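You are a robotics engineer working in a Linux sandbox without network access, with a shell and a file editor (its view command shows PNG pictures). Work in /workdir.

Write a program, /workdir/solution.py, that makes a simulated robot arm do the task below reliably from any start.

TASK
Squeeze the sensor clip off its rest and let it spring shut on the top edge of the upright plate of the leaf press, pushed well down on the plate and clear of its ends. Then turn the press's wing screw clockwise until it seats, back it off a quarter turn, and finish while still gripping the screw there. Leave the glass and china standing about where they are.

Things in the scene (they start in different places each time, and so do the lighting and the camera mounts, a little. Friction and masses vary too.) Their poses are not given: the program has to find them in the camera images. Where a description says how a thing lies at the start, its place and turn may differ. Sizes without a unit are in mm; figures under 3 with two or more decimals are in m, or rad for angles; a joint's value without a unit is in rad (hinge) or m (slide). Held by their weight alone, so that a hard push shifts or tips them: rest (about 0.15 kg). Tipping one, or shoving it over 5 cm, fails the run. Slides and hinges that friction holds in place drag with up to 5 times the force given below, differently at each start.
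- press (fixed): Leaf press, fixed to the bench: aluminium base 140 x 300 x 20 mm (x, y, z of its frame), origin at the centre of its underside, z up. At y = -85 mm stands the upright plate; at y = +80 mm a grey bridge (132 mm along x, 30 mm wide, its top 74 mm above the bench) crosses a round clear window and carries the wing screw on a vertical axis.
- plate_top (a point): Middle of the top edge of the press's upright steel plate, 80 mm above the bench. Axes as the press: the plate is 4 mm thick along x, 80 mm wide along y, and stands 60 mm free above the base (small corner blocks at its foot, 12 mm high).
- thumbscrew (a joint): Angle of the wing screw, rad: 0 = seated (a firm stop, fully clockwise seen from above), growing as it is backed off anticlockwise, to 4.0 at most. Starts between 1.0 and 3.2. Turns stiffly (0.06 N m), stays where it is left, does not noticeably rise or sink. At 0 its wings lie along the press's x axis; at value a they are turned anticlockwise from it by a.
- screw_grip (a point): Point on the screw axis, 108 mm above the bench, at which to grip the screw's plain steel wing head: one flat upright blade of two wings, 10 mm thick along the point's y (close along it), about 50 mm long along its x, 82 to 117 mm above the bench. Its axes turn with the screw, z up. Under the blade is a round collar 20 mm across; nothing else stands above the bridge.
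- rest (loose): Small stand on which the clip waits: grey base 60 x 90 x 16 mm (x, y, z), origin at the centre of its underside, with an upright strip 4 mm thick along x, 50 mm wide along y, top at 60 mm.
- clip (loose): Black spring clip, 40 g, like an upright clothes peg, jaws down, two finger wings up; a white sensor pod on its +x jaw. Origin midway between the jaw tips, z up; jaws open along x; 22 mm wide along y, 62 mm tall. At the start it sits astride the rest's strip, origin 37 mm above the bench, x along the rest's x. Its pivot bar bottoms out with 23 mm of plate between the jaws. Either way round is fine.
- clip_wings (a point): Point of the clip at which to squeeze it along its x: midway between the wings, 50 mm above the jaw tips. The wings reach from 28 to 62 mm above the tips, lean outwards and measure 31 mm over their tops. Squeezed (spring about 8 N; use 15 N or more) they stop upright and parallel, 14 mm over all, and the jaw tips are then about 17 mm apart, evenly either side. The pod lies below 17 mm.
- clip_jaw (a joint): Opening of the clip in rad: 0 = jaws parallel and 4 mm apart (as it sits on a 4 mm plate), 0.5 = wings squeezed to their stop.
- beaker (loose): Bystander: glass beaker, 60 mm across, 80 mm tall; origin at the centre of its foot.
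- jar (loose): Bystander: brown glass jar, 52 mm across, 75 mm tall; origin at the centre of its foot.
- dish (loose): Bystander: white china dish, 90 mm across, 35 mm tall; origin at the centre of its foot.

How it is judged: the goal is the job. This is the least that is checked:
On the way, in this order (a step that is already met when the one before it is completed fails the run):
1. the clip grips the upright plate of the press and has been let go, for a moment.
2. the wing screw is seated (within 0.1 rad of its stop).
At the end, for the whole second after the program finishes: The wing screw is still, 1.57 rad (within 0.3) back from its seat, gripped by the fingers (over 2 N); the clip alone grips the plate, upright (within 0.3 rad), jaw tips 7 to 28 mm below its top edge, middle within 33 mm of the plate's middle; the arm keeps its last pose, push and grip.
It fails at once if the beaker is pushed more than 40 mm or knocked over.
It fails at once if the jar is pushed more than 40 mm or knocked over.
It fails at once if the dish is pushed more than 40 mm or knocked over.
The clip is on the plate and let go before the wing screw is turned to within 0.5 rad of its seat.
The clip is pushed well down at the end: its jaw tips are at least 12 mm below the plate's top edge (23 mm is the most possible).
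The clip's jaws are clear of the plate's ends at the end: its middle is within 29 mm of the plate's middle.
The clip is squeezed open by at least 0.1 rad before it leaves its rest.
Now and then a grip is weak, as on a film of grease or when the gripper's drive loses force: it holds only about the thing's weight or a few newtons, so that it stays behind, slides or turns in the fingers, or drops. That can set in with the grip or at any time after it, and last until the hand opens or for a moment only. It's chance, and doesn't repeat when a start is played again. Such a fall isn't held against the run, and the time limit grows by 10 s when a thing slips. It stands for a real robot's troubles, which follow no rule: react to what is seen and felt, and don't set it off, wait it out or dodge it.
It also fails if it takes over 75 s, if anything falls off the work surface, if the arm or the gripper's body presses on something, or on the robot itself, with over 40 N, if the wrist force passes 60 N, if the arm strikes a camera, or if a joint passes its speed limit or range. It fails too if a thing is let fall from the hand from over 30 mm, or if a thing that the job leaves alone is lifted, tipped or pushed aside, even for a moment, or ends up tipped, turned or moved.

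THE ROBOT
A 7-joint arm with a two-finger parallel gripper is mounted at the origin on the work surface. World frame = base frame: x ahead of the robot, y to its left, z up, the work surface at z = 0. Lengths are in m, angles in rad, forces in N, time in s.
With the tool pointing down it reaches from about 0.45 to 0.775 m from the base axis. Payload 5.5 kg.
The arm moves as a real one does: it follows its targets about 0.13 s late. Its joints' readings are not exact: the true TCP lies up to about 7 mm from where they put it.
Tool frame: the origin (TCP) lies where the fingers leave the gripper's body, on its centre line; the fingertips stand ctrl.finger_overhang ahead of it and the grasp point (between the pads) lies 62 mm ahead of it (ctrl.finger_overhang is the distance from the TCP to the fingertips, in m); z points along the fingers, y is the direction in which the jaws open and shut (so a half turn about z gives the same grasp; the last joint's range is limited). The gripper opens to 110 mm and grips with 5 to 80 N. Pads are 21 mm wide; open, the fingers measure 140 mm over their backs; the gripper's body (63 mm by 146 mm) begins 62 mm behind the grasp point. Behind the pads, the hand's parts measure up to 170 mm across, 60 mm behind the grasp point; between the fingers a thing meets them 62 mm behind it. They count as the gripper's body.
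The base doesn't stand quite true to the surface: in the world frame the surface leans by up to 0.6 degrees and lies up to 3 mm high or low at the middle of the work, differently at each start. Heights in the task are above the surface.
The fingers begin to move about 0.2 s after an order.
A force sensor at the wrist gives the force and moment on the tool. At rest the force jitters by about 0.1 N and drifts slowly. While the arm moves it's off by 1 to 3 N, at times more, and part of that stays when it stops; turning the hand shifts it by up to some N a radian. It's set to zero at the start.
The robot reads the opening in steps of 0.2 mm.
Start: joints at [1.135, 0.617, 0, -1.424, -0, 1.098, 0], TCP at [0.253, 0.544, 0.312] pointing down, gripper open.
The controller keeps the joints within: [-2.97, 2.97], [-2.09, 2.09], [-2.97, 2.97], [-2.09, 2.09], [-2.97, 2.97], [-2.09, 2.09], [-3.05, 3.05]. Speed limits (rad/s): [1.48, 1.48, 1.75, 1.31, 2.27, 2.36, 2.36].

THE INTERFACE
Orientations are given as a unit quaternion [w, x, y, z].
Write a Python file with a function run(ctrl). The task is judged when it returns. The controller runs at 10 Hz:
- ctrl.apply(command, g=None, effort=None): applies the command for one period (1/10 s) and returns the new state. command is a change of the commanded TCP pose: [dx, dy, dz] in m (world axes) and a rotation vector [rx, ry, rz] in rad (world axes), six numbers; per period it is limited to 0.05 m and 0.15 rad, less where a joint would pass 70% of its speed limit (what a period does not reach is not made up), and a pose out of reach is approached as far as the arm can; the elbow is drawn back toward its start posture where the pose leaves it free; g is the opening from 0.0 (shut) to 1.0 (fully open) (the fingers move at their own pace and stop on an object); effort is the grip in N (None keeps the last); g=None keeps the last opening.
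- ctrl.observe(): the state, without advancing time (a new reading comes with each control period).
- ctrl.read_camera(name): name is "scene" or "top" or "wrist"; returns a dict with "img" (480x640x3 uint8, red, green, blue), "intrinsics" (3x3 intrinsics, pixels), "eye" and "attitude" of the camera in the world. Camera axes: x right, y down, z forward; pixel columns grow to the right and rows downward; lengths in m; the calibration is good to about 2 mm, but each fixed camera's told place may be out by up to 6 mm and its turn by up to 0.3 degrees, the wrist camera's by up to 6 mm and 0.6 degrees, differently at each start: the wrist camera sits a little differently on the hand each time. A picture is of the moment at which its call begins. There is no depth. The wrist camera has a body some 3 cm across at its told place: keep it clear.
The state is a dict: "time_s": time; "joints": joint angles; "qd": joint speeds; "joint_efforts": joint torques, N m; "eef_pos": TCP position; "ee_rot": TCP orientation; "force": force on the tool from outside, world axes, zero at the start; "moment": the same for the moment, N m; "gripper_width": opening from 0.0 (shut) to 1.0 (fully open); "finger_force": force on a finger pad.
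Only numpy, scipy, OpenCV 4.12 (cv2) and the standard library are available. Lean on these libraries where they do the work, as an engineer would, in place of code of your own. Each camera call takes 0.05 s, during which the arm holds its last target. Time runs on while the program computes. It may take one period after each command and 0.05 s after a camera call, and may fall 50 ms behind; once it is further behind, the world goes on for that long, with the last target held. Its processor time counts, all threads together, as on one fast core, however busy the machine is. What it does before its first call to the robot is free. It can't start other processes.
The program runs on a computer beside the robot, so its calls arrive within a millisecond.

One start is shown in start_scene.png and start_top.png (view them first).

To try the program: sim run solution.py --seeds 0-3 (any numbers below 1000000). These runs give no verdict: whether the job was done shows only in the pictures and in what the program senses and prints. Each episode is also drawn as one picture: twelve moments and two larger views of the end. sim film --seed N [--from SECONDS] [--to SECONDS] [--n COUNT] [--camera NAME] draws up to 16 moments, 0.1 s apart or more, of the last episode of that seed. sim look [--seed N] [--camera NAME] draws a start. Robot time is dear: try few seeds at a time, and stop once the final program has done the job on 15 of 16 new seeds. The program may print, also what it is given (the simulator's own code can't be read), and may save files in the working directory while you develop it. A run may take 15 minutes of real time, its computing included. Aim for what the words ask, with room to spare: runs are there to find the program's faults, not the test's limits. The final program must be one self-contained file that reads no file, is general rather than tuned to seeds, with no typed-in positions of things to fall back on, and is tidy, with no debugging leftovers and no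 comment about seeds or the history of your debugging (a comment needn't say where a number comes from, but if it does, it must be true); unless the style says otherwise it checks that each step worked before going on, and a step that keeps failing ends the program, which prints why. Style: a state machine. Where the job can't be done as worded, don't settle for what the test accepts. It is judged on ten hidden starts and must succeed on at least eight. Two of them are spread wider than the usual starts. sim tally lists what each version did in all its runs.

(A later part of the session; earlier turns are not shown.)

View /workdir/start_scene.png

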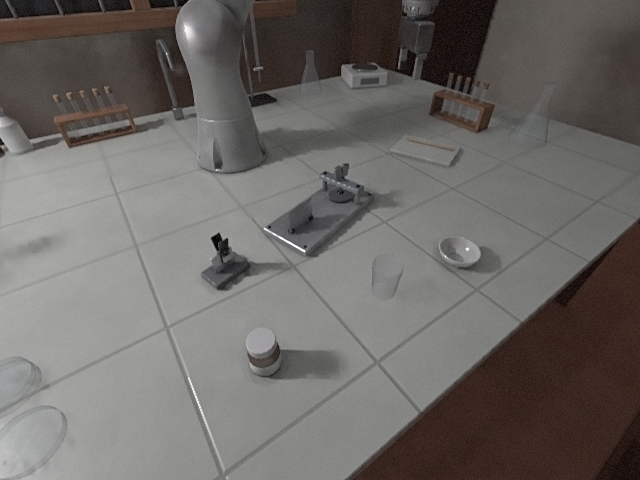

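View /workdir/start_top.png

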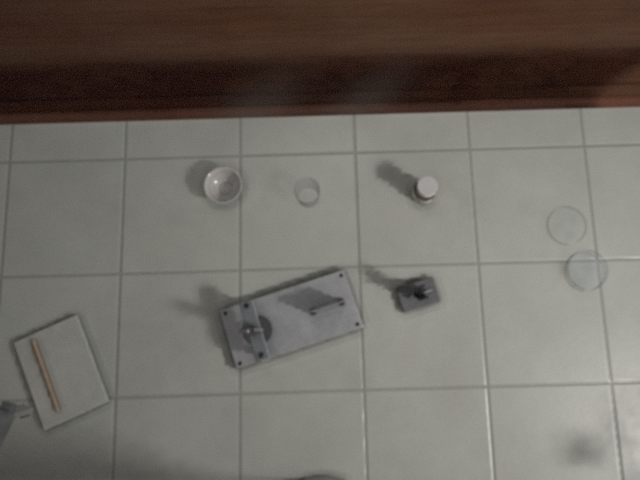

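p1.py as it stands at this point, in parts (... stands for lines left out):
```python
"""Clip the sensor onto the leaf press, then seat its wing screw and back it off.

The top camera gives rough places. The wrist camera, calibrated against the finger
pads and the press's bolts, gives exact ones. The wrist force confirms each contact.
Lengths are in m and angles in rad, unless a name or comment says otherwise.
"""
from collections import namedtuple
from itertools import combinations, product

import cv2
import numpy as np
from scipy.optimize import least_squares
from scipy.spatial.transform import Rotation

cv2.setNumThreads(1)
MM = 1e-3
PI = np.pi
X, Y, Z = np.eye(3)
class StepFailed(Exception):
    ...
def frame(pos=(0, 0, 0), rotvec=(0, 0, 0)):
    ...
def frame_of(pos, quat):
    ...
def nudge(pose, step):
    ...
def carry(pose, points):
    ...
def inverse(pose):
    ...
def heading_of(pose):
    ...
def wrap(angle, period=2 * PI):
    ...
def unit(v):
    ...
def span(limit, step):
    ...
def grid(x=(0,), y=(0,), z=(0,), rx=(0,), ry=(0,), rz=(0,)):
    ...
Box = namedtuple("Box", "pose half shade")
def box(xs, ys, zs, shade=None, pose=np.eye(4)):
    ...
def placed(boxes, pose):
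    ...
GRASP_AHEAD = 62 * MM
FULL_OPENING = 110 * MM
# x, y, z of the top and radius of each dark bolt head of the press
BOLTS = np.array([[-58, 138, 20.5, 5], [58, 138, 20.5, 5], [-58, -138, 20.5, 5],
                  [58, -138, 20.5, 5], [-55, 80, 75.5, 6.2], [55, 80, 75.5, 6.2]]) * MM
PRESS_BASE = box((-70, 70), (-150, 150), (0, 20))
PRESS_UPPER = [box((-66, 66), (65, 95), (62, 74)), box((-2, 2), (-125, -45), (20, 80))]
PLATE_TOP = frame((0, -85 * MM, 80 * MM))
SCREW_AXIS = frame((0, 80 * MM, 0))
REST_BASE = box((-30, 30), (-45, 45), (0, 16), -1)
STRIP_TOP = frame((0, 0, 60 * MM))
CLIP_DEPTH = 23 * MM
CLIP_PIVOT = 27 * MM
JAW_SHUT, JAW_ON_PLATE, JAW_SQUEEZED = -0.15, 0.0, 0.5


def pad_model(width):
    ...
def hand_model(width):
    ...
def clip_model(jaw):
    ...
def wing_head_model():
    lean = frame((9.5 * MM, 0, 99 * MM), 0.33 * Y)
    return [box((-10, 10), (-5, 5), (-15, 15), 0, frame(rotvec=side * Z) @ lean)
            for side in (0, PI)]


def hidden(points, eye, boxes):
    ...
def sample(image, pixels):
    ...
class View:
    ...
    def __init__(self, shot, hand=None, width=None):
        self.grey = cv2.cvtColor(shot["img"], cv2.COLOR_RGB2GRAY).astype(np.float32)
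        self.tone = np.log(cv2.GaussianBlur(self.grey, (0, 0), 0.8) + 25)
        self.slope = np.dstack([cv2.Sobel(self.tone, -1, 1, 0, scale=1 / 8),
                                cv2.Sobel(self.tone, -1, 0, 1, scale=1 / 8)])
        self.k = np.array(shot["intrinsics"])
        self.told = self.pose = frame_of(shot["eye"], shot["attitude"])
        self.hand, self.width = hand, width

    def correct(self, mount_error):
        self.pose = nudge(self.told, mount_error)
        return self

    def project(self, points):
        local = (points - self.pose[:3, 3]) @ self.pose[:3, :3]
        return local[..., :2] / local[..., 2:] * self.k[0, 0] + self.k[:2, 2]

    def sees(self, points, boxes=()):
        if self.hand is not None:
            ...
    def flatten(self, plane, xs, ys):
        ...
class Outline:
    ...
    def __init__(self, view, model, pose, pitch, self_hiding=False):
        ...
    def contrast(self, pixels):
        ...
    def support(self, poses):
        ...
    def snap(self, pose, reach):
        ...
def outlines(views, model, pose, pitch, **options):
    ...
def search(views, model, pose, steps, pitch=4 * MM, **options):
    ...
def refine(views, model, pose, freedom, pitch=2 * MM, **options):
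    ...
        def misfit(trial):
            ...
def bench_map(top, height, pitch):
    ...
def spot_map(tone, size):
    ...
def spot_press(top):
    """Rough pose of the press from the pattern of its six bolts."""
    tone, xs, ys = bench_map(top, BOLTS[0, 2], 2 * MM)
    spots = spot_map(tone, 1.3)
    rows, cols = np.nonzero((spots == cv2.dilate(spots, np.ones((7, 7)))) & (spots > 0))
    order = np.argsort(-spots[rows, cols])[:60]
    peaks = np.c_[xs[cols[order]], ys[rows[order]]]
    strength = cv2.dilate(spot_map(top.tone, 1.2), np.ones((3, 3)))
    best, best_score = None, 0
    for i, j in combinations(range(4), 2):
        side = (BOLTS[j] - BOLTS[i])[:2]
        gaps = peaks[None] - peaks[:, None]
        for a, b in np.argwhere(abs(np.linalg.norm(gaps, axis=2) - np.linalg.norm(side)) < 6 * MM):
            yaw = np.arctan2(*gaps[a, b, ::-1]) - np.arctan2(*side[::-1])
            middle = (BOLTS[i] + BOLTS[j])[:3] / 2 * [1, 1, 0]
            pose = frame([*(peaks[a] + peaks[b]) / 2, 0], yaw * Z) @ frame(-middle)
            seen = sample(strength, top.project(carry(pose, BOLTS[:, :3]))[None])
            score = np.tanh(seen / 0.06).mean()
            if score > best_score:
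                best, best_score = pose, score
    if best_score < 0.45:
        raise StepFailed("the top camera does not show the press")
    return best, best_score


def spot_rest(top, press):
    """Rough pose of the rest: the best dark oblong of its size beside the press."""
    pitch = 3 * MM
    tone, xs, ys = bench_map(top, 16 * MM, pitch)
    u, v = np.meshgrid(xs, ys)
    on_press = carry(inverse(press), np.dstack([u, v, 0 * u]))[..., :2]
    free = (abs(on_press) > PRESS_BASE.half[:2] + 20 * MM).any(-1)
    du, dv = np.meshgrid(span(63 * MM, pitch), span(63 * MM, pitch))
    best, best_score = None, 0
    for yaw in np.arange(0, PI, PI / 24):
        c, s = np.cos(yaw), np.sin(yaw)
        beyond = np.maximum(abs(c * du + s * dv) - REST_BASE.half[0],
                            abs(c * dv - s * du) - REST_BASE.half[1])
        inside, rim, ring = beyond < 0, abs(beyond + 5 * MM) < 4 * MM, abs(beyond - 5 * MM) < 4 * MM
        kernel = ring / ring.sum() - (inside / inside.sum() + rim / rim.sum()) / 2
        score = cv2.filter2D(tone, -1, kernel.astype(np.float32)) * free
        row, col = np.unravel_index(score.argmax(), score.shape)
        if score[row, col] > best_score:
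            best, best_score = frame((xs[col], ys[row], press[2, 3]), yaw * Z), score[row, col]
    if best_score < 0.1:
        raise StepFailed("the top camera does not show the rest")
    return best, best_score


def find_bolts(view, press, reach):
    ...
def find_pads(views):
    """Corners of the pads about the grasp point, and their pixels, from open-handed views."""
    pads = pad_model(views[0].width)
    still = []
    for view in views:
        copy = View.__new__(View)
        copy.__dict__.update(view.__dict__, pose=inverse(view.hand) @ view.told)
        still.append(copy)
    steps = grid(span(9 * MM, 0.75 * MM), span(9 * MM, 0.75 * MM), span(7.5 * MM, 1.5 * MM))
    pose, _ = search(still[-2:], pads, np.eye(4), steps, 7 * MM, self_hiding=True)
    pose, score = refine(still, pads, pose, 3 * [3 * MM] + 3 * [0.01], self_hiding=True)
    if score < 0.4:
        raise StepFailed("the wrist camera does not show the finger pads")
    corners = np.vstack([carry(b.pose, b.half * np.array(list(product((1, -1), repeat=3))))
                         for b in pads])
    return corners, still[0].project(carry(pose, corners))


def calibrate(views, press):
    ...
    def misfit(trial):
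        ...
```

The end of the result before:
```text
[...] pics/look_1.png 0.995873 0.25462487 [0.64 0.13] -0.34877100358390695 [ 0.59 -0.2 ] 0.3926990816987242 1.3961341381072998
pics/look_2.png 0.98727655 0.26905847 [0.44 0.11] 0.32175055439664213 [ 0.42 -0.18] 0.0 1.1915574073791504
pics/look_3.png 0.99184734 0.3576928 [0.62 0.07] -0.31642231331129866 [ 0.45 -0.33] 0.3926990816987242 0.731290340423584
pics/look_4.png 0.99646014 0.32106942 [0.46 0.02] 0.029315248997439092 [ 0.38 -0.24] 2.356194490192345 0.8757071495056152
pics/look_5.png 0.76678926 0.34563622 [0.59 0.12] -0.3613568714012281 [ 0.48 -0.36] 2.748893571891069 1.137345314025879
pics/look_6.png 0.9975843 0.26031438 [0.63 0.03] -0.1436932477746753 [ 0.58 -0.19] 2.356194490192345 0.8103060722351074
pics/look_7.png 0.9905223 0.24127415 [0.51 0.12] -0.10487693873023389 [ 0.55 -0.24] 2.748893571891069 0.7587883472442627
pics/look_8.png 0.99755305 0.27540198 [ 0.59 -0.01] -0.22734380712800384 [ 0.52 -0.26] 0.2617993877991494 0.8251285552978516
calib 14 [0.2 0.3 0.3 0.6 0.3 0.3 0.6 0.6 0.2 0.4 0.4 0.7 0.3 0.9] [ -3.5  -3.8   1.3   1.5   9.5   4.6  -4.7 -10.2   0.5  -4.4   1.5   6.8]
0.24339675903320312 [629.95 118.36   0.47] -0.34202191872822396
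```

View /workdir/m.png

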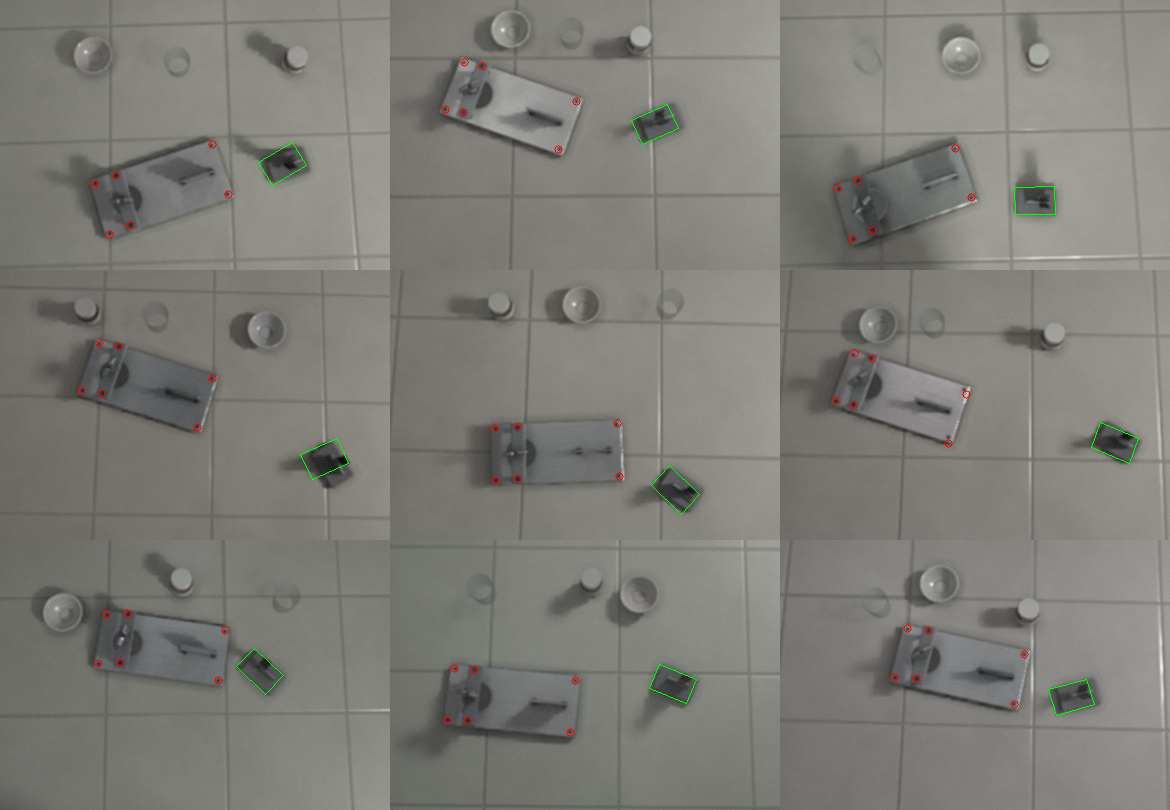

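```bash
cd /workdir; cat > viz.py <<'E'
import cv2,numpy as np
def overlay(S,v,model,pose,r=80,f=4,centre=(0,0,0),**k):
    c=v.project(S.carry(pose,np.array(centre,float)));x0,y0=c-r
    M=np.array([[f,0,-x0*f],[0,f,-y0*f]]);im=cv2.warpAffine(np.clip((v.grey/255)**.6*290,0,255).astype('u1'),M,(2*r*f,2*r*f),flags=cv2.INTER_CUBIC);im=cv2.cvtColor(im,cv2.COLOR_GRAY2BGR)
    o=S.Outline(v,model,pose,.0015,**k)
    for p in v.project(S.carry(pose,o.points)): cv2.circle(im,tuple(((p-[x0,y0])*f).round().astype(int)),max(1,f//2),(0,0,255),-1)
    return im
def tile(I,n,name='m.png'):
    I=list(I)+[I[0]*0]*(-len(I)%n);cv2.imwrite(name,np.vstack([np.hstack(I[i:i+n]) for i in range(0,len(I),n)]))
E
cat > t3.py <<'E'
import pickle,time
from p1 import *
import p1 as S
from viz import *
np.set_printoptions(precision=2,suppress=True,linewidth=150)
V,p,r=pickle.load(open('d/t2.pkl','rb'))
W=V[6:9]
r,s=search(W,[REST_BASE],r,grid(span(.02,.001),span(.02,.001),rz=span(.15,.025)));print(s)
r,s=refine(W,[REST_BASE],r,[.003]*3+[.01,.01,.05]);print(s,r[:3,3]*1e3,heading_of(r))
m=clip_model(0)
c,s=search(W,m,r@frame((0,0,.037)),grid(y=span(.02,.001)));print(s)
c,s=refine(W,m,c,[.003]*3+[.02,.02,.05]);print(s,(inverse(r)@c)[:3,3]*1e3,Rotation.from_matrix((inverse(r)@c)[:3,:3]).as_rotvec())
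I=[overlay(S,v,m+placed([REST_BASE],inverse(c)@r),c,centre=(0,0,.035)) for v in W]
m=wing_head_model();A=np.arange(0,PI,.05)
sc=[search(V[1:5],m,p@SCREW_AXIS@frame(rotvec=a*Z),grid())[1] for a in A];print(np.array(sc));a=A[np.argmax(sc)]
w,s=refine(V[1:5],m,p@SCREW_AXIS@frame(rotvec=a*Z),[1e-4]*3+[1e-4,1e-4,.1]);print(a,s)
I+=[overlay(S,v,m,w,centre=(0,0,.1)) for v in (V[1],V[3],V[4])]
I+=[overlay(S,V[0],pad_model(.11),V[0].hand,centre=(0,y,0),self_hiding=True) for y in (.055,-.055)]
I+=[overlay(S,V[5],[b._replace(shade=0) for b in PRESS_UPPER],p,centre=(0,-.1,.06))]
tile(I,3)
E
python3 t3.py
```

View /workdir/m.png

```text
0.5082026797578276
0.5432085887117257 [ 589.78 -218.79   -0.65] 0.34169266670001375
0.36340642674972456
0.7037819828205125 [-0.97  8.38 36.1 ] [-0.02 -0.02  0.02]
[0.24 0.24 0.24 0.25 0.25 0.26 0.26 0.26 0.27 0.26 0.27 0.27 0.27 0.26 0.26 0.26 0.26 0.26 0.27 0.27 0.28 0.28 0.27 0.27 0.29 0.28 0.28 0.28 0.27
 0.28 0.28 0.32 0.31 0.3  0.29 0.31 0.3  0.32 0.33 0.33 0.34 0.37 0.36 0.36 0.37 0.38 0.39 0.39 0.44 0.45 0.48 0.47 0.41 0.38 0.39 0.38 0.37 0.36
 0.35 0.34 0.32 0.3  0.27]
2.5 0.5008155555746543
```

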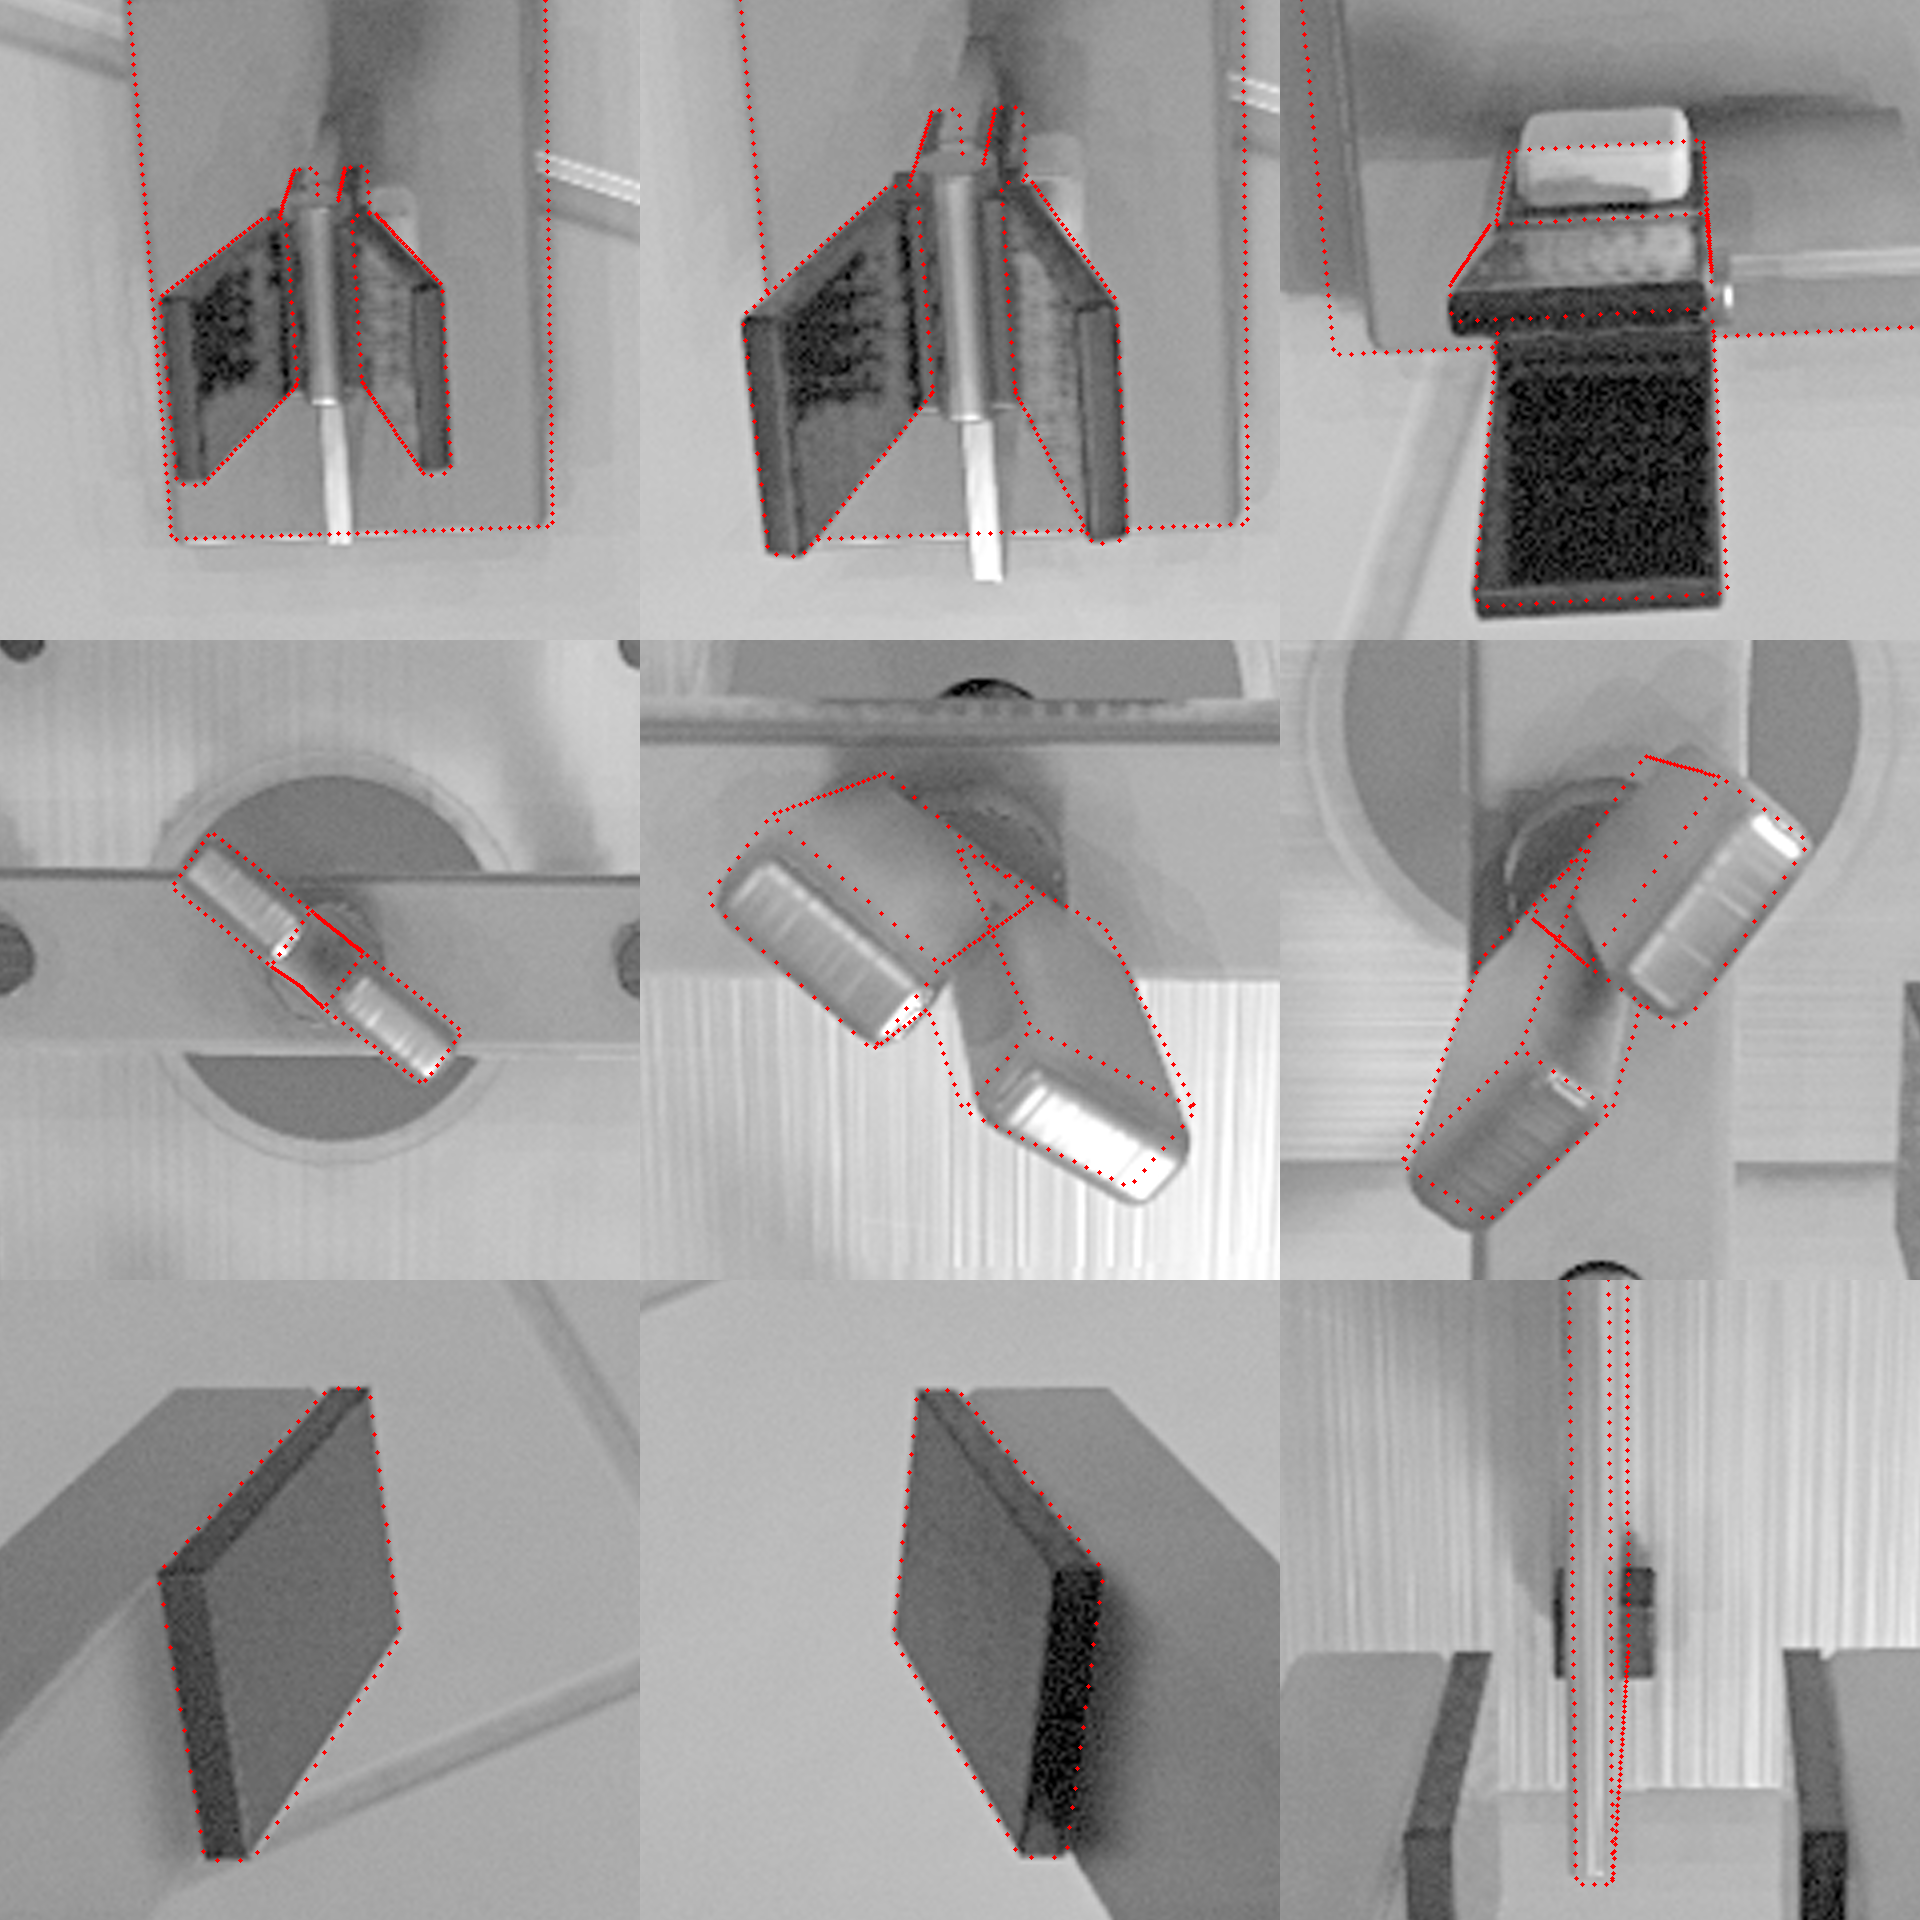

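```bash
cd /workdir; cat > t4.py <<'E'
import pickle,time
from p1 import *
import p1 as S
from viz import *
from scipy.optimize import minimize
np.set_printoptions(precision=2,suppress=True,linewidth=150)
V,p,r=pickle.load(open('d/t2.pkl','rb'))
def m(x):
    lean = frame((x[0] * MM, 0, x[1] * MM), x[2]/20 * Y)
    return [box((-x[3], x[3]), (-x[6], x[6]), (-x[4], x[4]), 0, frame(rotvec=side * Z) @ lean) for side in (0, PI)]
def f(x): return -search(V[1:5],m(x),p@SCREW_AXIS@frame(rotvec=x[5]/20*Z),grid(),.002)[1]
x=np.array([10.5,100,6.6,9.5,16,50,4.8])
for i in range(2):
  x=minimize(f,x,method='Nelder-Mead',options=dict(initial_simplex=np.vstack([x,x+np.eye(7)*.8]),maxfev=300)).x;print(x,f(x))
tile([overlay(S,v,m(x),p@SCREW_AXIS@frame(rotvec=x[5]/20*Z),centre=(0,0,.1)) for v in (V[1],V[3],V[4])],3)
E
python3 t4.py
```

View /workdir/m.png

```text
[ 11.16 100.52   4.48   9.49  16.5   50.09   3.79] -0.617029615901216
[ 11.17 100.48   4.5    9.49  16.5   50.07   3.77] -0.6176158735333778
```

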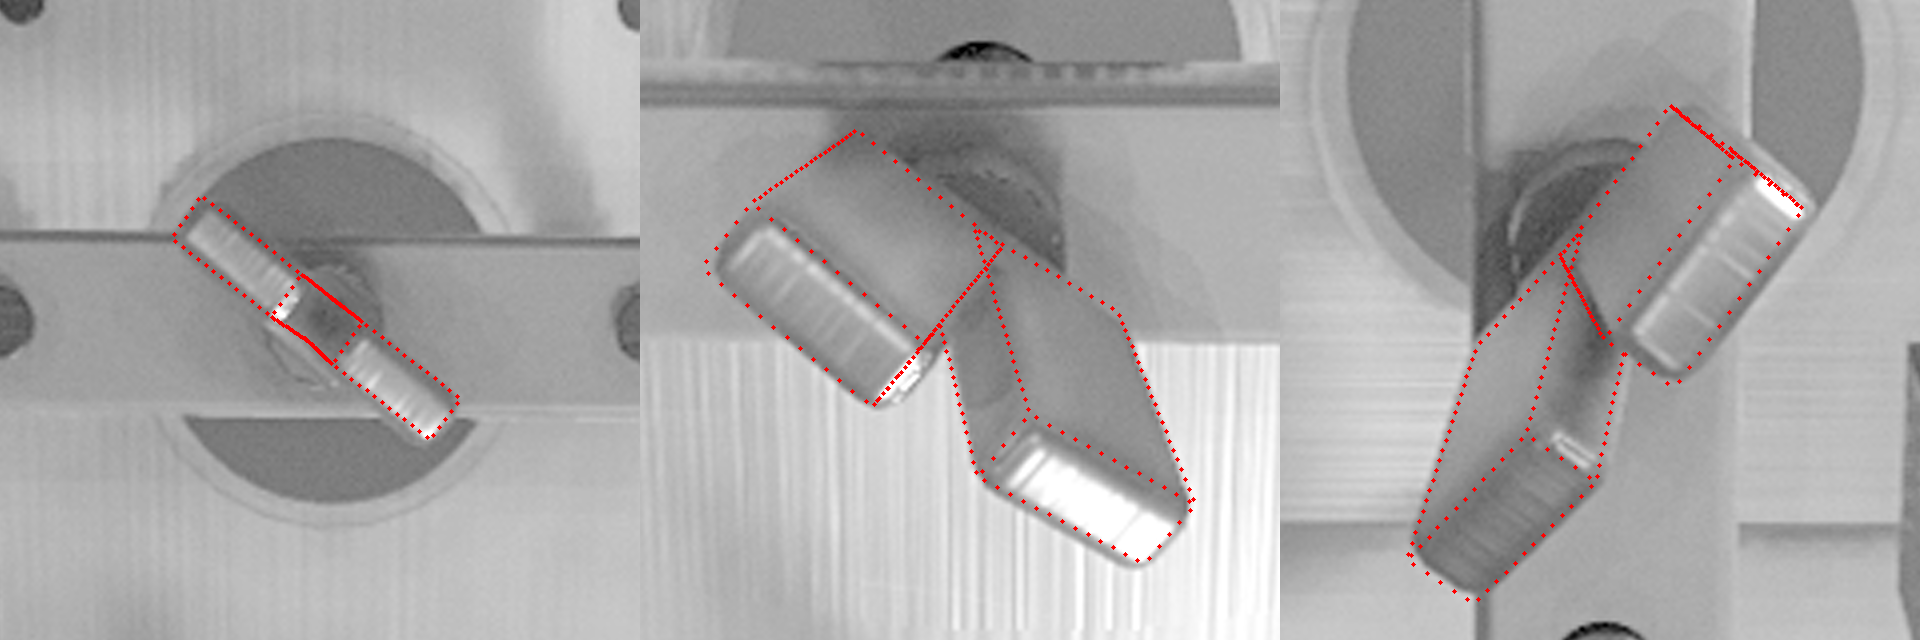

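```bash
cd /workdir; python3 - <<'E'
s=open('p1.py').read()
s=s.replace('''    lean = frame((9.5 * MM, 0, 99 * MM), 0.33 * Y)
    return [box((-10, 10), (-5, 5), (-15, 15), 0, frame(rotvec=side * Z) @ lean)''','''    lean = frame((11.1 * MM, 0, 100.5 * MM), 0.225 * Y)
    return [box((-9.5, 9.5), (-4.3, 4.3), (-16.5, 16.5), 0, frame(rotvec=side * Z) @ lean)''')
s=s.replace("(0, 16), -1)","(0, 16), 0)")
s=s.replace('''        self.slope = np.dstack([cv2.Sobel(self.tone, -1, 1, 0, scale=1 / 8),
                                cv2.Sobel(self.tone, -1, 0, 1, scale=1 / 8)])
''','''        self.slope = np.dstack([cv2.Sobel(self.tone, -1, 1, 0, scale=1 / 8),
                                cv2.Sobel(self.tone, -1, 0, 1, scale=1 / 8)])
''')
s=s.replace('''    def project(self, points):''','''    def softened(self, sigma):
        """A copy whose edges are widened, for searches in coarse steps."""
        other = copy(self)
        other.slope = cv2.GaussianBlur(self.slope, (0, 0), sigma) * np.hypot(1, sigma / 1.5)
        return other

    def from_hand(self):
        """A copy in which the hand's frame takes the place of the world's."""
        other = copy(self)
        other.pose, other.hand = inverse(self.hand) @ self.pose, np.eye(4)
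        return other

    def project(self, points):''')
s=s.replace("from collections import namedtuple\n","from collections import namedtuple\nfrom copy import copy\n")
a=s.index("    still = []\n");b=s.index("    steps = grid(span(9")
s=s[:a]+"    still = [view.correct(np.zeros(6)).from_hand() for view in views]\n"+s[b:]
a=s.index("    strength = cv2.dilate(");b=s.index("def spot_rest")
s=s[:a]+'''    gaps = peaks[None] - peaks[:, None]
    poses = []
    for i, j in combinations(range(4), 2):
        side, middle = (BOLTS[j] - BOLTS[i])[:2], (BOLTS[i] + BOLTS[j])[:3] / 2 * [1, 1, 0]
        for a, b in np.argwhere(abs(np.linalg.norm(gaps, axis=2) - np.linalg.norm(side)) < 6 * MM):
            yaw = np.arctan2(*gaps[a, b, ::-1]) - np.arctan2(*side[::-1])
            poses.append(frame([*(peaks[a] + peaks[b]) / 2, 0], yaw * Z) @ frame(-middle))
    if poses:
        strength = cv2.dilate(spot_map(top.tone, 1.2), np.ones((3, 3)))
        pixels = top.project(np.array([carry(pose, BOLTS[:, :3]) for pose in poses]))
        scores = np.tanh(sample(strength, pixels) / 0.15).mean(1)
        if scores.max() > 0.4:
            print('press spot',scores.max())
            return poses[scores.argmax()]
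    raise StepFailed("the top camera does not show the press")


'''+s[b:]
s=s.replace("[:60]","[:40]").replace('''show the rest")
    return best, best_score''','''show the rest")
    return best''')
s+='''

def refit_press(views, press):
    """The press shifted to agree with the bolts in views taken where the arm will work."""
    seen = [(view, *bolt) for view in views for bolt in find_bolts(view, press, 5 * MM)]
    spread = np.array([2 * MM, 2 * MM, 0.5 * MM, 1e-4, 1e-4, 0.002])

    def misfit(trial):
        pose = nudge(press, trial * spread)
        return np.concatenate([view.project(carry(pose, bolt)) - pixel
                               for view, bolt, pixel in seen] + [trial / 2])

    x = least_squares(misfit, np.zeros(6), loss="soft_l1").x * spread
    print('refit', len(seen), (x*1e3).round(1))
    return nudge(press, x)


def find_clip_on_rest(view, rough):
    """Poses of the rest and of the clip on it, from one wrist view above them."""
    soft, model = [view.softened(2.5)], clip_model(JAW_ON_PLATE)
    shifts = grid(span(27 * MM, 3 * MM), span(27 * MM, 3 * MM))
    bases = [search(soft, [REST_BASE], rough @ frame(rotvec=yaw * Z), shifts, 8 * MM)
             for yaw in np.arange(0, PI, PI / 24)]
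    found = []
    for rest, _ in sorted(bases, key=lambda base: -base[1])[:4]:
        rest, rest_score = refine([view], [REST_BASE], rest, [4 * MM, 4 * MM, MM, 1e-4, 1e-4, 0.1], 5 * MM)
        steps = grid(span(4 * MM, MM), span(20 * MM, MM), rz=span(0.08, 0.08))
        clip, score = search([view], model, rest @ STRIP_TOP @ frame(-CLIP_DEPTH * Z), steps)
        found.append((score + rest_score / 2, rest, clip))
    print('rest', [round(f[0],2) for f in found])
    return max(found, key=lambda f: f[0])[1:]


def find_screw_angle(views, press):
    """Turn of the wing head from the press's x axis, between 0 and a half turn."""
    model, axis = wing_head_model(), press @ SCREW_AXIS
    fits = [search(views, model, axis @ frame(rotvec=angle * Z), grid(rz=span(0.12, 0.03)), 3 * MM)
            for angle in np.arange(0, PI, PI / 12)]
    pose, score = max(fits, key=lambda fit: fit[1])
    print('screw', np.round([f[1] for f in fits],2))
    if score < 1.15 * np.median([fit[1] for fit in fits]):
        raise StepFailed("the wrist camera does not show the wing head")
    return heading_of(inverse(axis) @ pose) % PI
'''
open('p1.py','w').write(s)
E
cat > p2.py <<'E'


# ---------------------------------------------------------------- the arm

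PERIOD = 0.1
WRIST_LIMIT = 2.9
DOWN = frame(rotvec=PI * X)


def pointing_down(pos, heading):
    return frame(pos, heading * Z) @ DOWN


def raised(pose, height):
    return frame(height * Z) @ pose


def within_reach(pose):
    radius = np.hypot(*pose[:2, 3])
    out = pose.copy()
    out[:2, 3] *= np.clip(radius, 0.45, 0.75) / radius
    return out


def azimuth(pose):
    return np.arctan2(pose[1, 3], pose[0, 3])


def wrist_angle(hand):
    """About where the last joint stands with the hand at this pose."""
    return wrap(azimuth(hand) + PI / 2 - np.arctan2(hand[1, 1], hand[0, 1]))


def half_turned(hand):
    return hand @ frame(rotvec=PI * Z)


class Arm:
    """Moves the hand, whose frame is the tool's with its origin at the grasp point."""

    def __init__(self, ctrl):
        self.ctrl = ctrl
        self.state = ctrl.observe()
        self.target = self.hand
        self.mount_error = np.zeros(6)

    @property
    def hand(self):
        return frame_of(self.state["eef_pos"], self.state["ee_rot"]) @ frame(GRASP_AHEAD * Z)

    @property
    def width(self):
        return self.state["gripper_width"] * FULL_OPENING

    @property
    def force(self):
        return np.array(self.state["force"])

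    def step(self, target=None, width=None, effort=None):
        target = self.target if target is None else target
        old, new = (pose @ frame(-GRASP_AHEAD * Z) for pose in (self.target, target))
        turn = Rotation.from_matrix(new[:3, :3] @ old[:3, :3].T).as_rotvec()
        opening = None if width is None else width / FULL_OPENING
        self.state = self.ctrl.apply(np.r_[new[:3, 3] - old[:3, 3], turn], opening, effort)
        self.target = target

    def wait(self, periods):
        for _ in range(periods):
            self.step()

    def settle(self):
        for _ in range(8):
            self.step()
            if np.abs(self.state["qd"]).max() < 0.01:
                break

    def path(self, goal, speed, turn_rate):
        """Poses of a smooth straight move that keeps the last joint inside its range."""
        start = self.target
        shift = goal[:3, 3] - start[:3, 3]
        spin = azimuth(goal) - wrist_angle(goal) - azimuth(start) + wrist_angle(start)
        tilt = Rotation.from_matrix((inverse(frame(rotvec=spin * Z) @ start) @ goal)[:3, :3]).as_rotvec()
        duration = max(np.linalg.norm(shift) / speed, abs(spin) / turn_rate, np.linalg.norm(tilt) / 0.7)
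        n = int(np.ceil(duration / PERIOD))
        pace = np.convolve(np.ones(max(n, 1)), np.ones(min(3, n + 1)))
        for t in np.cumsum(pace) / pace.sum():
            pose = frame(rotvec=t * spin * Z) @ start @ frame(rotvec=t * tilt)
            pose[:3, 3] = start[:3, 3] + t * shift
            yield pose

    def move(self, goal, speed=0.3, turn_rate=1.1, width=None, watch=None, settle=True):
        """Move to the goal; stops short and returns False once watch() is true."""
        for _ in range(3):
            for pose in self.path(goal, speed, turn_rate):
                self.step(pose, width)
                if watch and watch():
                    return False
            if not settle:
                return True
            self.settle()
            miss = inverse(goal) @ self.hand
            if np.linalg.norm(miss[:3, 3]) < MM and np.trace(miss[:3, :3]) > 3 - 0.01 ** 2:
                return True
            print('miss',miss[:3,3])
            if watch and watch():
                return False
            self.target = self.hand
        raise StepFailed("the arm does not reach its goal")

    def touching(self, limit):
        """A watch for a change of the wrist force from what it is now."""
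        before = self.force
        return lambda: np.linalg.norm(self.force - before) > limit

    def fingers(self, width, effort=None):
        """Open or shut the fingers and wait until they stop."""
        self.step(width=width, effort=effort)
        self.wait(2)
        for _ in range(25):
            before = self.width
            self.step()
            if abs(self.width - before) < 0.3 * MM:
                break

    def look(self, camera="wrist"):
        self.state = self.ctrl.observe()
        shot = self.ctrl.read_camera(camera)
        if camera != "wrist":
            return View(shot)
        return View(shot, self.hand, self.width).correct(self.mount_error)


# ---------------------------------------------------------------- the job

CLIP_GRIP = frame(49 * MM * Z) @ frame(rotvec=PI / 2 * Z) @ DOWN
CLIP_EFFORT = 30
CLIP_SQUEEZED = 14 * MM
CLIP_CLEARANCE = 56 * MM
SCREW_GRIP_HEIGHT = 103 * MM
SCREW_EFFORT = 45
BLADE = 10 * MM
CAMERA_OFFSET = 70 * MM
TRAVEL_HEIGHT = 0.16


class Job:
    """The state machine: each state does one step, checks it and returns the next state."""

    def __init__(self, ctrl):
        self.arm = Arm(ctrl)

    def run(self):
        state = self.survey
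        while state:
            print(f"{self.arm.state['time_s']:5.1f} s  {state.__name__}")
            state = state()

    def survey(self):
        arm = self.arm
        top, views = arm.look("top"), [arm.look()]
        press = spot_press(top)
        across = heading_of(press) + PI
        if np.cos(across - azimuth(press)) > 0:
            across += PI
        arm.move(within_reach(pointing_down(carry(press, 0.26 * Z), across)))
        views.append(arm.look())
        heading = across - 0.9
        over_screw = pointing_down(carry(press @ SCREW_AXIS, 0.19 * Z), heading)
        arm.move(within_reach(over_screw @ frame(0.7 * CAMERA_OFFSET * X)))
        views.append(arm.look())
        arm.mount_error, self.press = calibrate(views, press)
        self.screw_views = [view.correct(arm.mount_error) for view in views[1:]]
        self.rest = spot_rest(top, self.press)
        return self.find_clip

    def clip_grip(self, clip):
        options = [clip @ CLIP_GRIP, half_turned(clip @ CLIP_GRIP)]
        return min(options, key=lambda hand: abs(wrist_angle(hand) - 0.7))

    def find_clip(self):
        arm = self.arm
        hand = pointing_down(carry(self.rest, 0.17 * Z), azimuth(self.rest) + PI - 1.3)
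        arm.move(within_reach(hand @ frame(0.5 * CAMERA_OFFSET * X)))
        views = [arm.look()]
        self.rest, clip = find_clip_on_rest(views[0], self.rest)
        arm.move(raised(self.clip_grip(clip), 40 * MM), width=CLIP_CLEARANCE + 14 * MM)
        views.append(arm.look())
        model = clip_model(JAW_ON_PLATE)
        clip2, score = search(views, model, clip, grid(span(3 * MM, MM), span(4 * MM, MM), span(4 * MM, MM)))
        self.clip, score = refine(views, model, clip2, 3 * [3 * MM] + [0.003, 0.003, 0.05])
        print('clip', score, (inverse(clip) @ self.clip)[:3, 3] * 1e3, self.clip[:3, 3], heading_of(self.clip),(inverse(self.rest) @ self.clip)[:3, 3] * 1e3)
        if score < 0.4:
            raise StepFailed("no clip")
        return self.grip_clip

    def grip_clip(self):
        arm = self.arm
        if not arm.move(self.clip_grip(self.clip), 0.08, width=CLIP_CLEARANCE, watch=arm.touching(8)):
            raise StepFailed("blocked")
        arm.fingers(0, CLIP_EFFORT)
        print('w', arm.width, arm.force, arm.state['finger_force'])
        self.in_hand()
        return self.carry_clip

    def in_hand(self):
        view = [self.arm.look().from_hand()]
        model = clip_model(JAW_SQUEEZED)
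        pose, score = search(view, model, inverse(CLIP_GRIP), grid(y=span(6 * MM, MM), z=span(12 * MM, MM), rx=span(0.2, 0.05)))
        pose, score = refine(view, model, pose, [0.5 * MM, 2 * MM, 2 * MM, 0.05, 0.003, 0.003])
        d = CLIP_GRIP @ pose
        print('inhand', score, d[:3, 3] * 1e3, Rotation.from_matrix(d[:3, :3]).as_rotvec(), self.arm.width)

    def carry_clip(self):
        arm = self.arm
        arm.move(raised(arm.target, 65 * MM), 0.12)
        self.in_hand()
        arm.move(self.clip_grip(self.press @ PLATE_TOP @ frame(20 * MM * Z)))
        self.in_hand()
        self.local = refit_press([arm.look()], self.press)
        return self.place_clip

    def place_clip(self):
        arm = self.arm
        hand = self.clip_grip(self.local @ PLATE_TOP @ frame(-CLIP_DEPTH * Z))
        arm.move(raised(hand, 30 * MM), 0.08, settle=False)
        ok = arm.move(raised(hand, 4 * MM), 0.04, watch=arm.touching(6))
        ok2 = arm.move(raised(hand, -4 * MM), 0.006, watch=arm.touching(3))
        print('place', ok, ok2, (arm.hand[:3, 3] - hand[:3, 3]) * 1e3, arm.force)
        arm.step(arm.hand)
        arm.fingers(CLIP_CLEARANCE)
        arm.move(raised(hand, 45 * MM), 0.12, width=FULL_OPENING)
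        views = [arm.look()]
        arm.move(within_reach(raised(hand, 60 * MM) @ frame(CAMERA_OFFSET * X)))
        views.append(arm.look())
        seat = hand @ inverse(CLIP_GRIP)
        model = clip_model(JAW_ON_PLATE)
        pose, score = search(views, model, seat, grid(y=span(6 * MM, MM), z=span(12 * MM, MM), rx=span(0.2, 0.05)))
        pose, score = refine(views, model, pose, [MM, 2 * MM, 2 * MM, 0.05, 0.003, 0.003])
        d = inverse(seat) @ pose
        print('placed', score, d[:3, 3] * 1e3, Rotation.from_matrix(d[:3, :3]).as_rotvec())
        self.angle = 0.53 + (find_screw_angle(self.screw_views, self.press) - 0.53) % PI
        return self.grip_screw

    def screw_hand(self, press, angle):
        return press @ SCREW_AXIS @ frame(SCREW_GRIP_HEIGHT * Z, angle * Z) @ DOWN

    def grip_screw(self):
        arm = self.arm
        flip = min((0, PI), key=lambda f: abs(wrist_angle(self.screw_hand(self.press, self.angle + f)) + self.angle / 2))
        arm.move(raised(self.screw_hand(self.press, self.angle + flip), 55 * MM), width=50 * MM)
        view = arm.look()
        self.local = refit_press([view], self.press)
        print('angle', self.angle, find_screw_angle([view], self.local), arm.state['joints'])
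        hand = self.screw_hand(self.local, self.angle + flip)
        if not arm.move(hand, 0.1, width=36 * MM, watch=arm.touching(8)):
            raise StepFailed("blocked")
        arm.fingers(0, SCREW_EFFORT)
        print('w', arm.width, arm.force, arm.state['finger_force'])
        return self.seat

    def turn(self, by):
        arm = self.arm
        self.angle += by
        arm.step(arm.target @ frame(rotvec=-by * Z))
        print(f"{self.angle:.3f} {arm.width*1e3:.1f} {arm.state['finger_force']:.1f}", arm.hand[:3,:3].T@arm.force, np.array(arm.state['moment']))

    def seat(self):
        arm = self.arm
        step = 0
        while self.angle > -0.15:
            step = min(step + 0.03, 0.1, max(0.015, (self.angle - 0.08) / 3))
            self.turn(-step)
            if arm.state['moment'][2] > 0.6 or np.linalg.norm(arm.force) > 35:
                break
        step = 0
        while self.angle < PI / 2 - 1e-3:
            step = min(step + 0.03, 0.1, max(0.02, (PI / 2 - self.angle) / 2), PI / 2 - self.angle)
            self.turn(step)
        for _ in range(4):
            self.turn(0)
        arm.look()


def run(ctrl):
    Job(ctrl).run()
E
cat > devtail.py <<'E'

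import pickle as _pk, time as _tm, traceback as _tb, os as _os
np.set_printoptions(precision=2,suppress=True,linewidth=170)
_run=run
class _C:
    def __init__(s,c): s.c=c;s.finger_overhang=c.finger_overhang;s.L=[];s.I=[]
    def observe(s): return s.c.observe()
    def apply(s,*a,**k):
        r=s.c.apply(*a,**k);s.L.append(r);return r
    def read_camera(s,n):
        st=s.c.observe();r=s.c.read_camera(n);s.I.append(dict(r,s=st,name=n));return r
def run(ctrl):
    c=_C(ctrl)
    try: _run(c)
    except Exception: print(_tb.format_exc())
    finally:
        n=len([f for f in _os.listdir('d') if f.startswith('r')])
        while True:
            try: f=open(f'd/r{n}.pkl','xb');break
            except FileExistsError: n+=1
        _pk.dump((c.I,c.L),f);f.close();print('log',n)
E
cat > mk.sh <<'E'
cat p1.py p2.py > solution.py; cat solution.py devtail.py > dev.py
E
sh mk.sh; sim run dev.py --seeds 0
```

```text
seed 0: ran (35.38 s, 2.27 s of it while the program computed)
  peaks (forces smoothed over 0.04 s; joint_speed as a share of its limit): {'wrist_N': 21.73, 'joint_speed': 0.49}
  printed:
      0.0 s  survey
    press spot 0.8584551
    calib 10 [0.3 0.1 0.1 0.4 0.2 0.2 0.4 0.4 0.2 0.4] [ -3.4  -3.5   1.2   4.    8.5   4.7  -4.6 -10.5   0.6  -3.3   2.2   5.1]
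      6.0 s  find_clip
    rest [np.float64(0.79), np.float64(0.75), np.float64(0.77), np.float64(0.46)]
    clip 0.7073790310291979 [ 0.69  0.82 -1.66] [ 0.59 -0.21  0.04] 0.349408571301737 [ 3.75 13.76 35.34]
     10.6 s  grip_clip
    w 0.013298552036199094 [ 1.37 -6.82  8.73] 30.011635422706604
    inhand 0.5946962690136044 [-0.01  0.92 -4.41] [-0.06  0.   -0.01] 0.013298552036199094
     12.1 s  carry_clip
    inhand 0.42018743774406747 [-0.    2.33 -6.52] [-0.04  0.01 -0.01] 0.013298552036199094
    inhand 0.44448631272778244 [  0.06   3.87 -11.39] [-0.06  0.01 -0.  ] 0.013298552036199094
    refit 2 [-1.5  0.6 -0.2  0.  -0.   0. ]
     15.3 s  place_clip
    place True False [ 0.06 -0.    0.22] [-2.37 -7.43  9.64]
    placed 0.7770307975479952 [ 0.65 -0.74  3.86] [-0.  0. -0.]
    screw [0.32 0.33 0.36 0.35 0.35 0.34 0.34 0.39 0.46 0.6  0.56 0.4 ]
     20.8 s  grip_screw
    refit 3 [-0.6  1.2  0.2  0.  -0.   1.4]
    screw [0.36 0.32 0.28 0.34 0.35 0.33 0.33 0.38 0.4  0.54 0.53 0.38]
    angle 2.416194490192345 2.4161944901923444 [ 0.11  0.94  0.33 -1.14 -0.3   1.11 -1.62]
    w 0.009837285067873304 [-6.49 -2.02  2.21] 44.999317824840546
     27.9 s  seat
    2.386 9.8 45.0 [-1.31  6.68 -1.99] [-0.24  0.69  0.15]
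    2.326 9.8 45.0 [-0.97  5.94 -2.35] [-0.24  0.6   0.15]
    2.236 9.8 45.0 [-0.84  4.51 -2.1 ] [-0.23  0.46  0.17]
    2.136 9.8 45.0 [-0.23  4.21 -1.14] [-0.24  0.24  0.16]
    2.036 9.8 45.0 [ 0.47  2.47 -1.12] [-0.26 -0.02  0.16]
    1.936 9.8 45.0 [ 1.32  0.75 -0.09] [-0.29 -0.25  0.17]
    1.836 9.8 45.0 [ 1.59 -1.34  0.69] [-0.31 -0.5   0.16]
    1.736 9.8 45.0 [ 1.24 -3.16  1.29] [-0.36 -0.73  0.16]
    1.636 9.8 45.0 [ 1.49 -3.97  1.59] [-0.43 -0.86  0.18]
    1.536 9.8 45.0 [ 0.54 -5.61  2.12] [-0.51 -1.09  0.18]
    1.436 9.8 45.0 [-0.78 -7.94  2.39] [-0.59 -1.3   0.18]
    1.336 9.8 45.0 [-0.93 -9.4   2.99] [-0.69 -1.51  0.18]
    1.236 9.8 45.0 [ -2.01 -11.24   3.83] [-0.79 -1.73  0.18]
    1.136 9.8 45.0 [ -3.18 -11.85   4.  ] [-0.93 -1.92  0.18]
    1.036 9.8 45.0 [ -4.48 -13.03   4.26] [-1.05 -2.08  0.18]
    0.936 9.8 45.0 [ -6.34 -13.5    4.6 ] [-1.23 -2.22  0.19]
    0.836 9.8 45.0 [ -7.48 -14.51   5.05] [-1.36 -2.36  0.18]
    0.736 9.8 45.0 [ -9.31 -15.     5.79] [-1.54 -2.48  0.19]
    0.636 9.8 45.0 [-11.   -15.07   5.2 ] [-1.73 -2.56  0.18]
    0.536 9.8 45.0 [-12.48 -15.64   5.47] [-1.9  -2.62  0.21]
    0.436 9.8 45.0 [-14.77 -15.3    5.38] [-2.1  -2.66  0.2 ]
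    0.336 9.8 45.0 [-15.88 -15.74   5.01] [-2.29 -2.7   0.19]
    0.251 9.8 45.0 [-17.64 -15.65   4.65] [-2.49 -2.7   0.2 ]
    0.194 9.8 45.0 [-18.88 -14.71   4.63] [-2.64 -2.65  0.2 ]
    0.156 9.8 45.0 [-19.53 -14.63   4.54] [-2.74 -2.64  0.2 ]
    0.131 9.8 45.0 [-20.88 -14.67   4.85] [-2.95 -2.73  0.2 ]
    0.114 9.8 45.0 [-21.04 -14.34   4.76] [-2.87 -2.71  0.2 ]
    0.099 9.8 45.0 [-21.27 -13.84   4.67] [-2.88 -2.7   0.19]
    0.084 9.8 45.0 [-21.22 -13.46   4.75] [-2.89 -2.68  0.2 ]
    0.069 9.8 45.0 [-21.6  -13.24   4.5 ] [-2.9  -2.67  0.2 ]
    0.054 9.8 45.0 [-21.76 -12.99   4.92] [-2.91 -2.67  0.2 ]
    0.039 9.8 45.0 [-22.01 -12.86   4.74] [-2.9  -2.67  0.21]
    0.024 9.8 45.0 [-22.13 -12.66   4.73] [-2.91 -2.64  0.2 ]
    0.009 9.8 45.0 [-22.42 -12.29   5.12] [-2.94 -2.64  0.2 ]
    -0.006 9.8 45.0 [-22.33 -12.3    4.74] [-2.94 -2.6   0.18]
    -0.021 9.8 45.0 [-22.14 -11.92   4.58] [-2.95 -2.6   0.21]
    -0.036 10.0 45.0 [-22.95 -12.13   4.48] [-3.03 -2.64  0.76]
    -0.006 10.0 45.0 [-23.03 -12.07   4.65] [-3.07 -2.66  0.92]
    0.054 9.8 45.0 [-22.16 -11.2    4.32] [-2.84 -2.55  0.08]
    0.144 9.8 45.0 [-21.55 -11.35   4.64] [-2.65 -2.65 -0.12]
    0.244 9.8 45.0 [-20.33 -11.74   4.85] [-2.39 -2.71 -0.14]
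    0.344 9.8 45.0 [-19.43 -11.6    5.17] [-2.13 -2.75 -0.13]
    0.444 9.8 45.0 [-17.91 -11.8    4.96] [-1.89 -2.76 -0.13]
    0.544 9.8 45.0 [-16.79 -12.46   6.11] [-1.64 -2.74 -0.14]
    0.644 9.8 45.0 [-15.26 -12.37   6.  ] [-1.43 -2.72 -0.13]
    0.744 9.8 45.0 [-13.92 -12.2    5.82] [-1.22 -2.63 -0.15]
    0.844 9.8 45.0 [-12.77 -12.07   6.04] [-1.   -2.58 -0.14]
    0.944 9.8 45.0 [-11.05 -12.06   6.24] [-0.84 -2.38 -0.15]
    1.044 9.8 45.0 [-10.21 -11.5    5.78] [-0.65 -2.26 -0.15]
    1.144 9.8 45.0 [ -8.71 -11.26   5.82] [-0.49 -2.12 -0.16]
    1.244 9.8 45.0 [ -7.2  -10.28   5.49] [-0.34 -1.96 -0.16]
    1.344 9.8 45.0 [-6.25 -9.25  4.88] [-0.21 -1.79 -0.16]
    1.444 9.8 45.0 [-5.7  -8.64  4.35] [-0.07 -1.63 -0.16]
    1.507 9.8 45.0 [-4.83 -7.74  3.97] [ 0.05 -1.41 -0.15]
    1.539 9.8 45.0 [-3.35 -6.52  3.73] [ 0.1  -1.28 -0.14]
    1.559 9.8 45.0 [-3.22 -5.77  3.5 ] [ 0.09 -1.2  -0.15]
    1.571 9.8 45.0 [-3.54 -5.71  3.93] [ 0.19 -1.14 -0.14]
    1.571 9.8 45.0 [-3.36 -6.08  3.84] [ 0.2  -1.2  -0.15]
    1.571 9.8 45.0 [-3.42 -6.03  4.24] [ 0.16 -1.21 -0.16]
    1.571 9.8 45.0 [-3.25 -5.77  4.09] [ 0.14 -1.22 -0.14]
    1.571 9.8 45.0 [-2.96 -5.66  4.15] [ 0.12 -1.22 -0.14]
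    log 0
seed 0 drawn, picture: /workdir/pics/film_3_0.png
1 run
```

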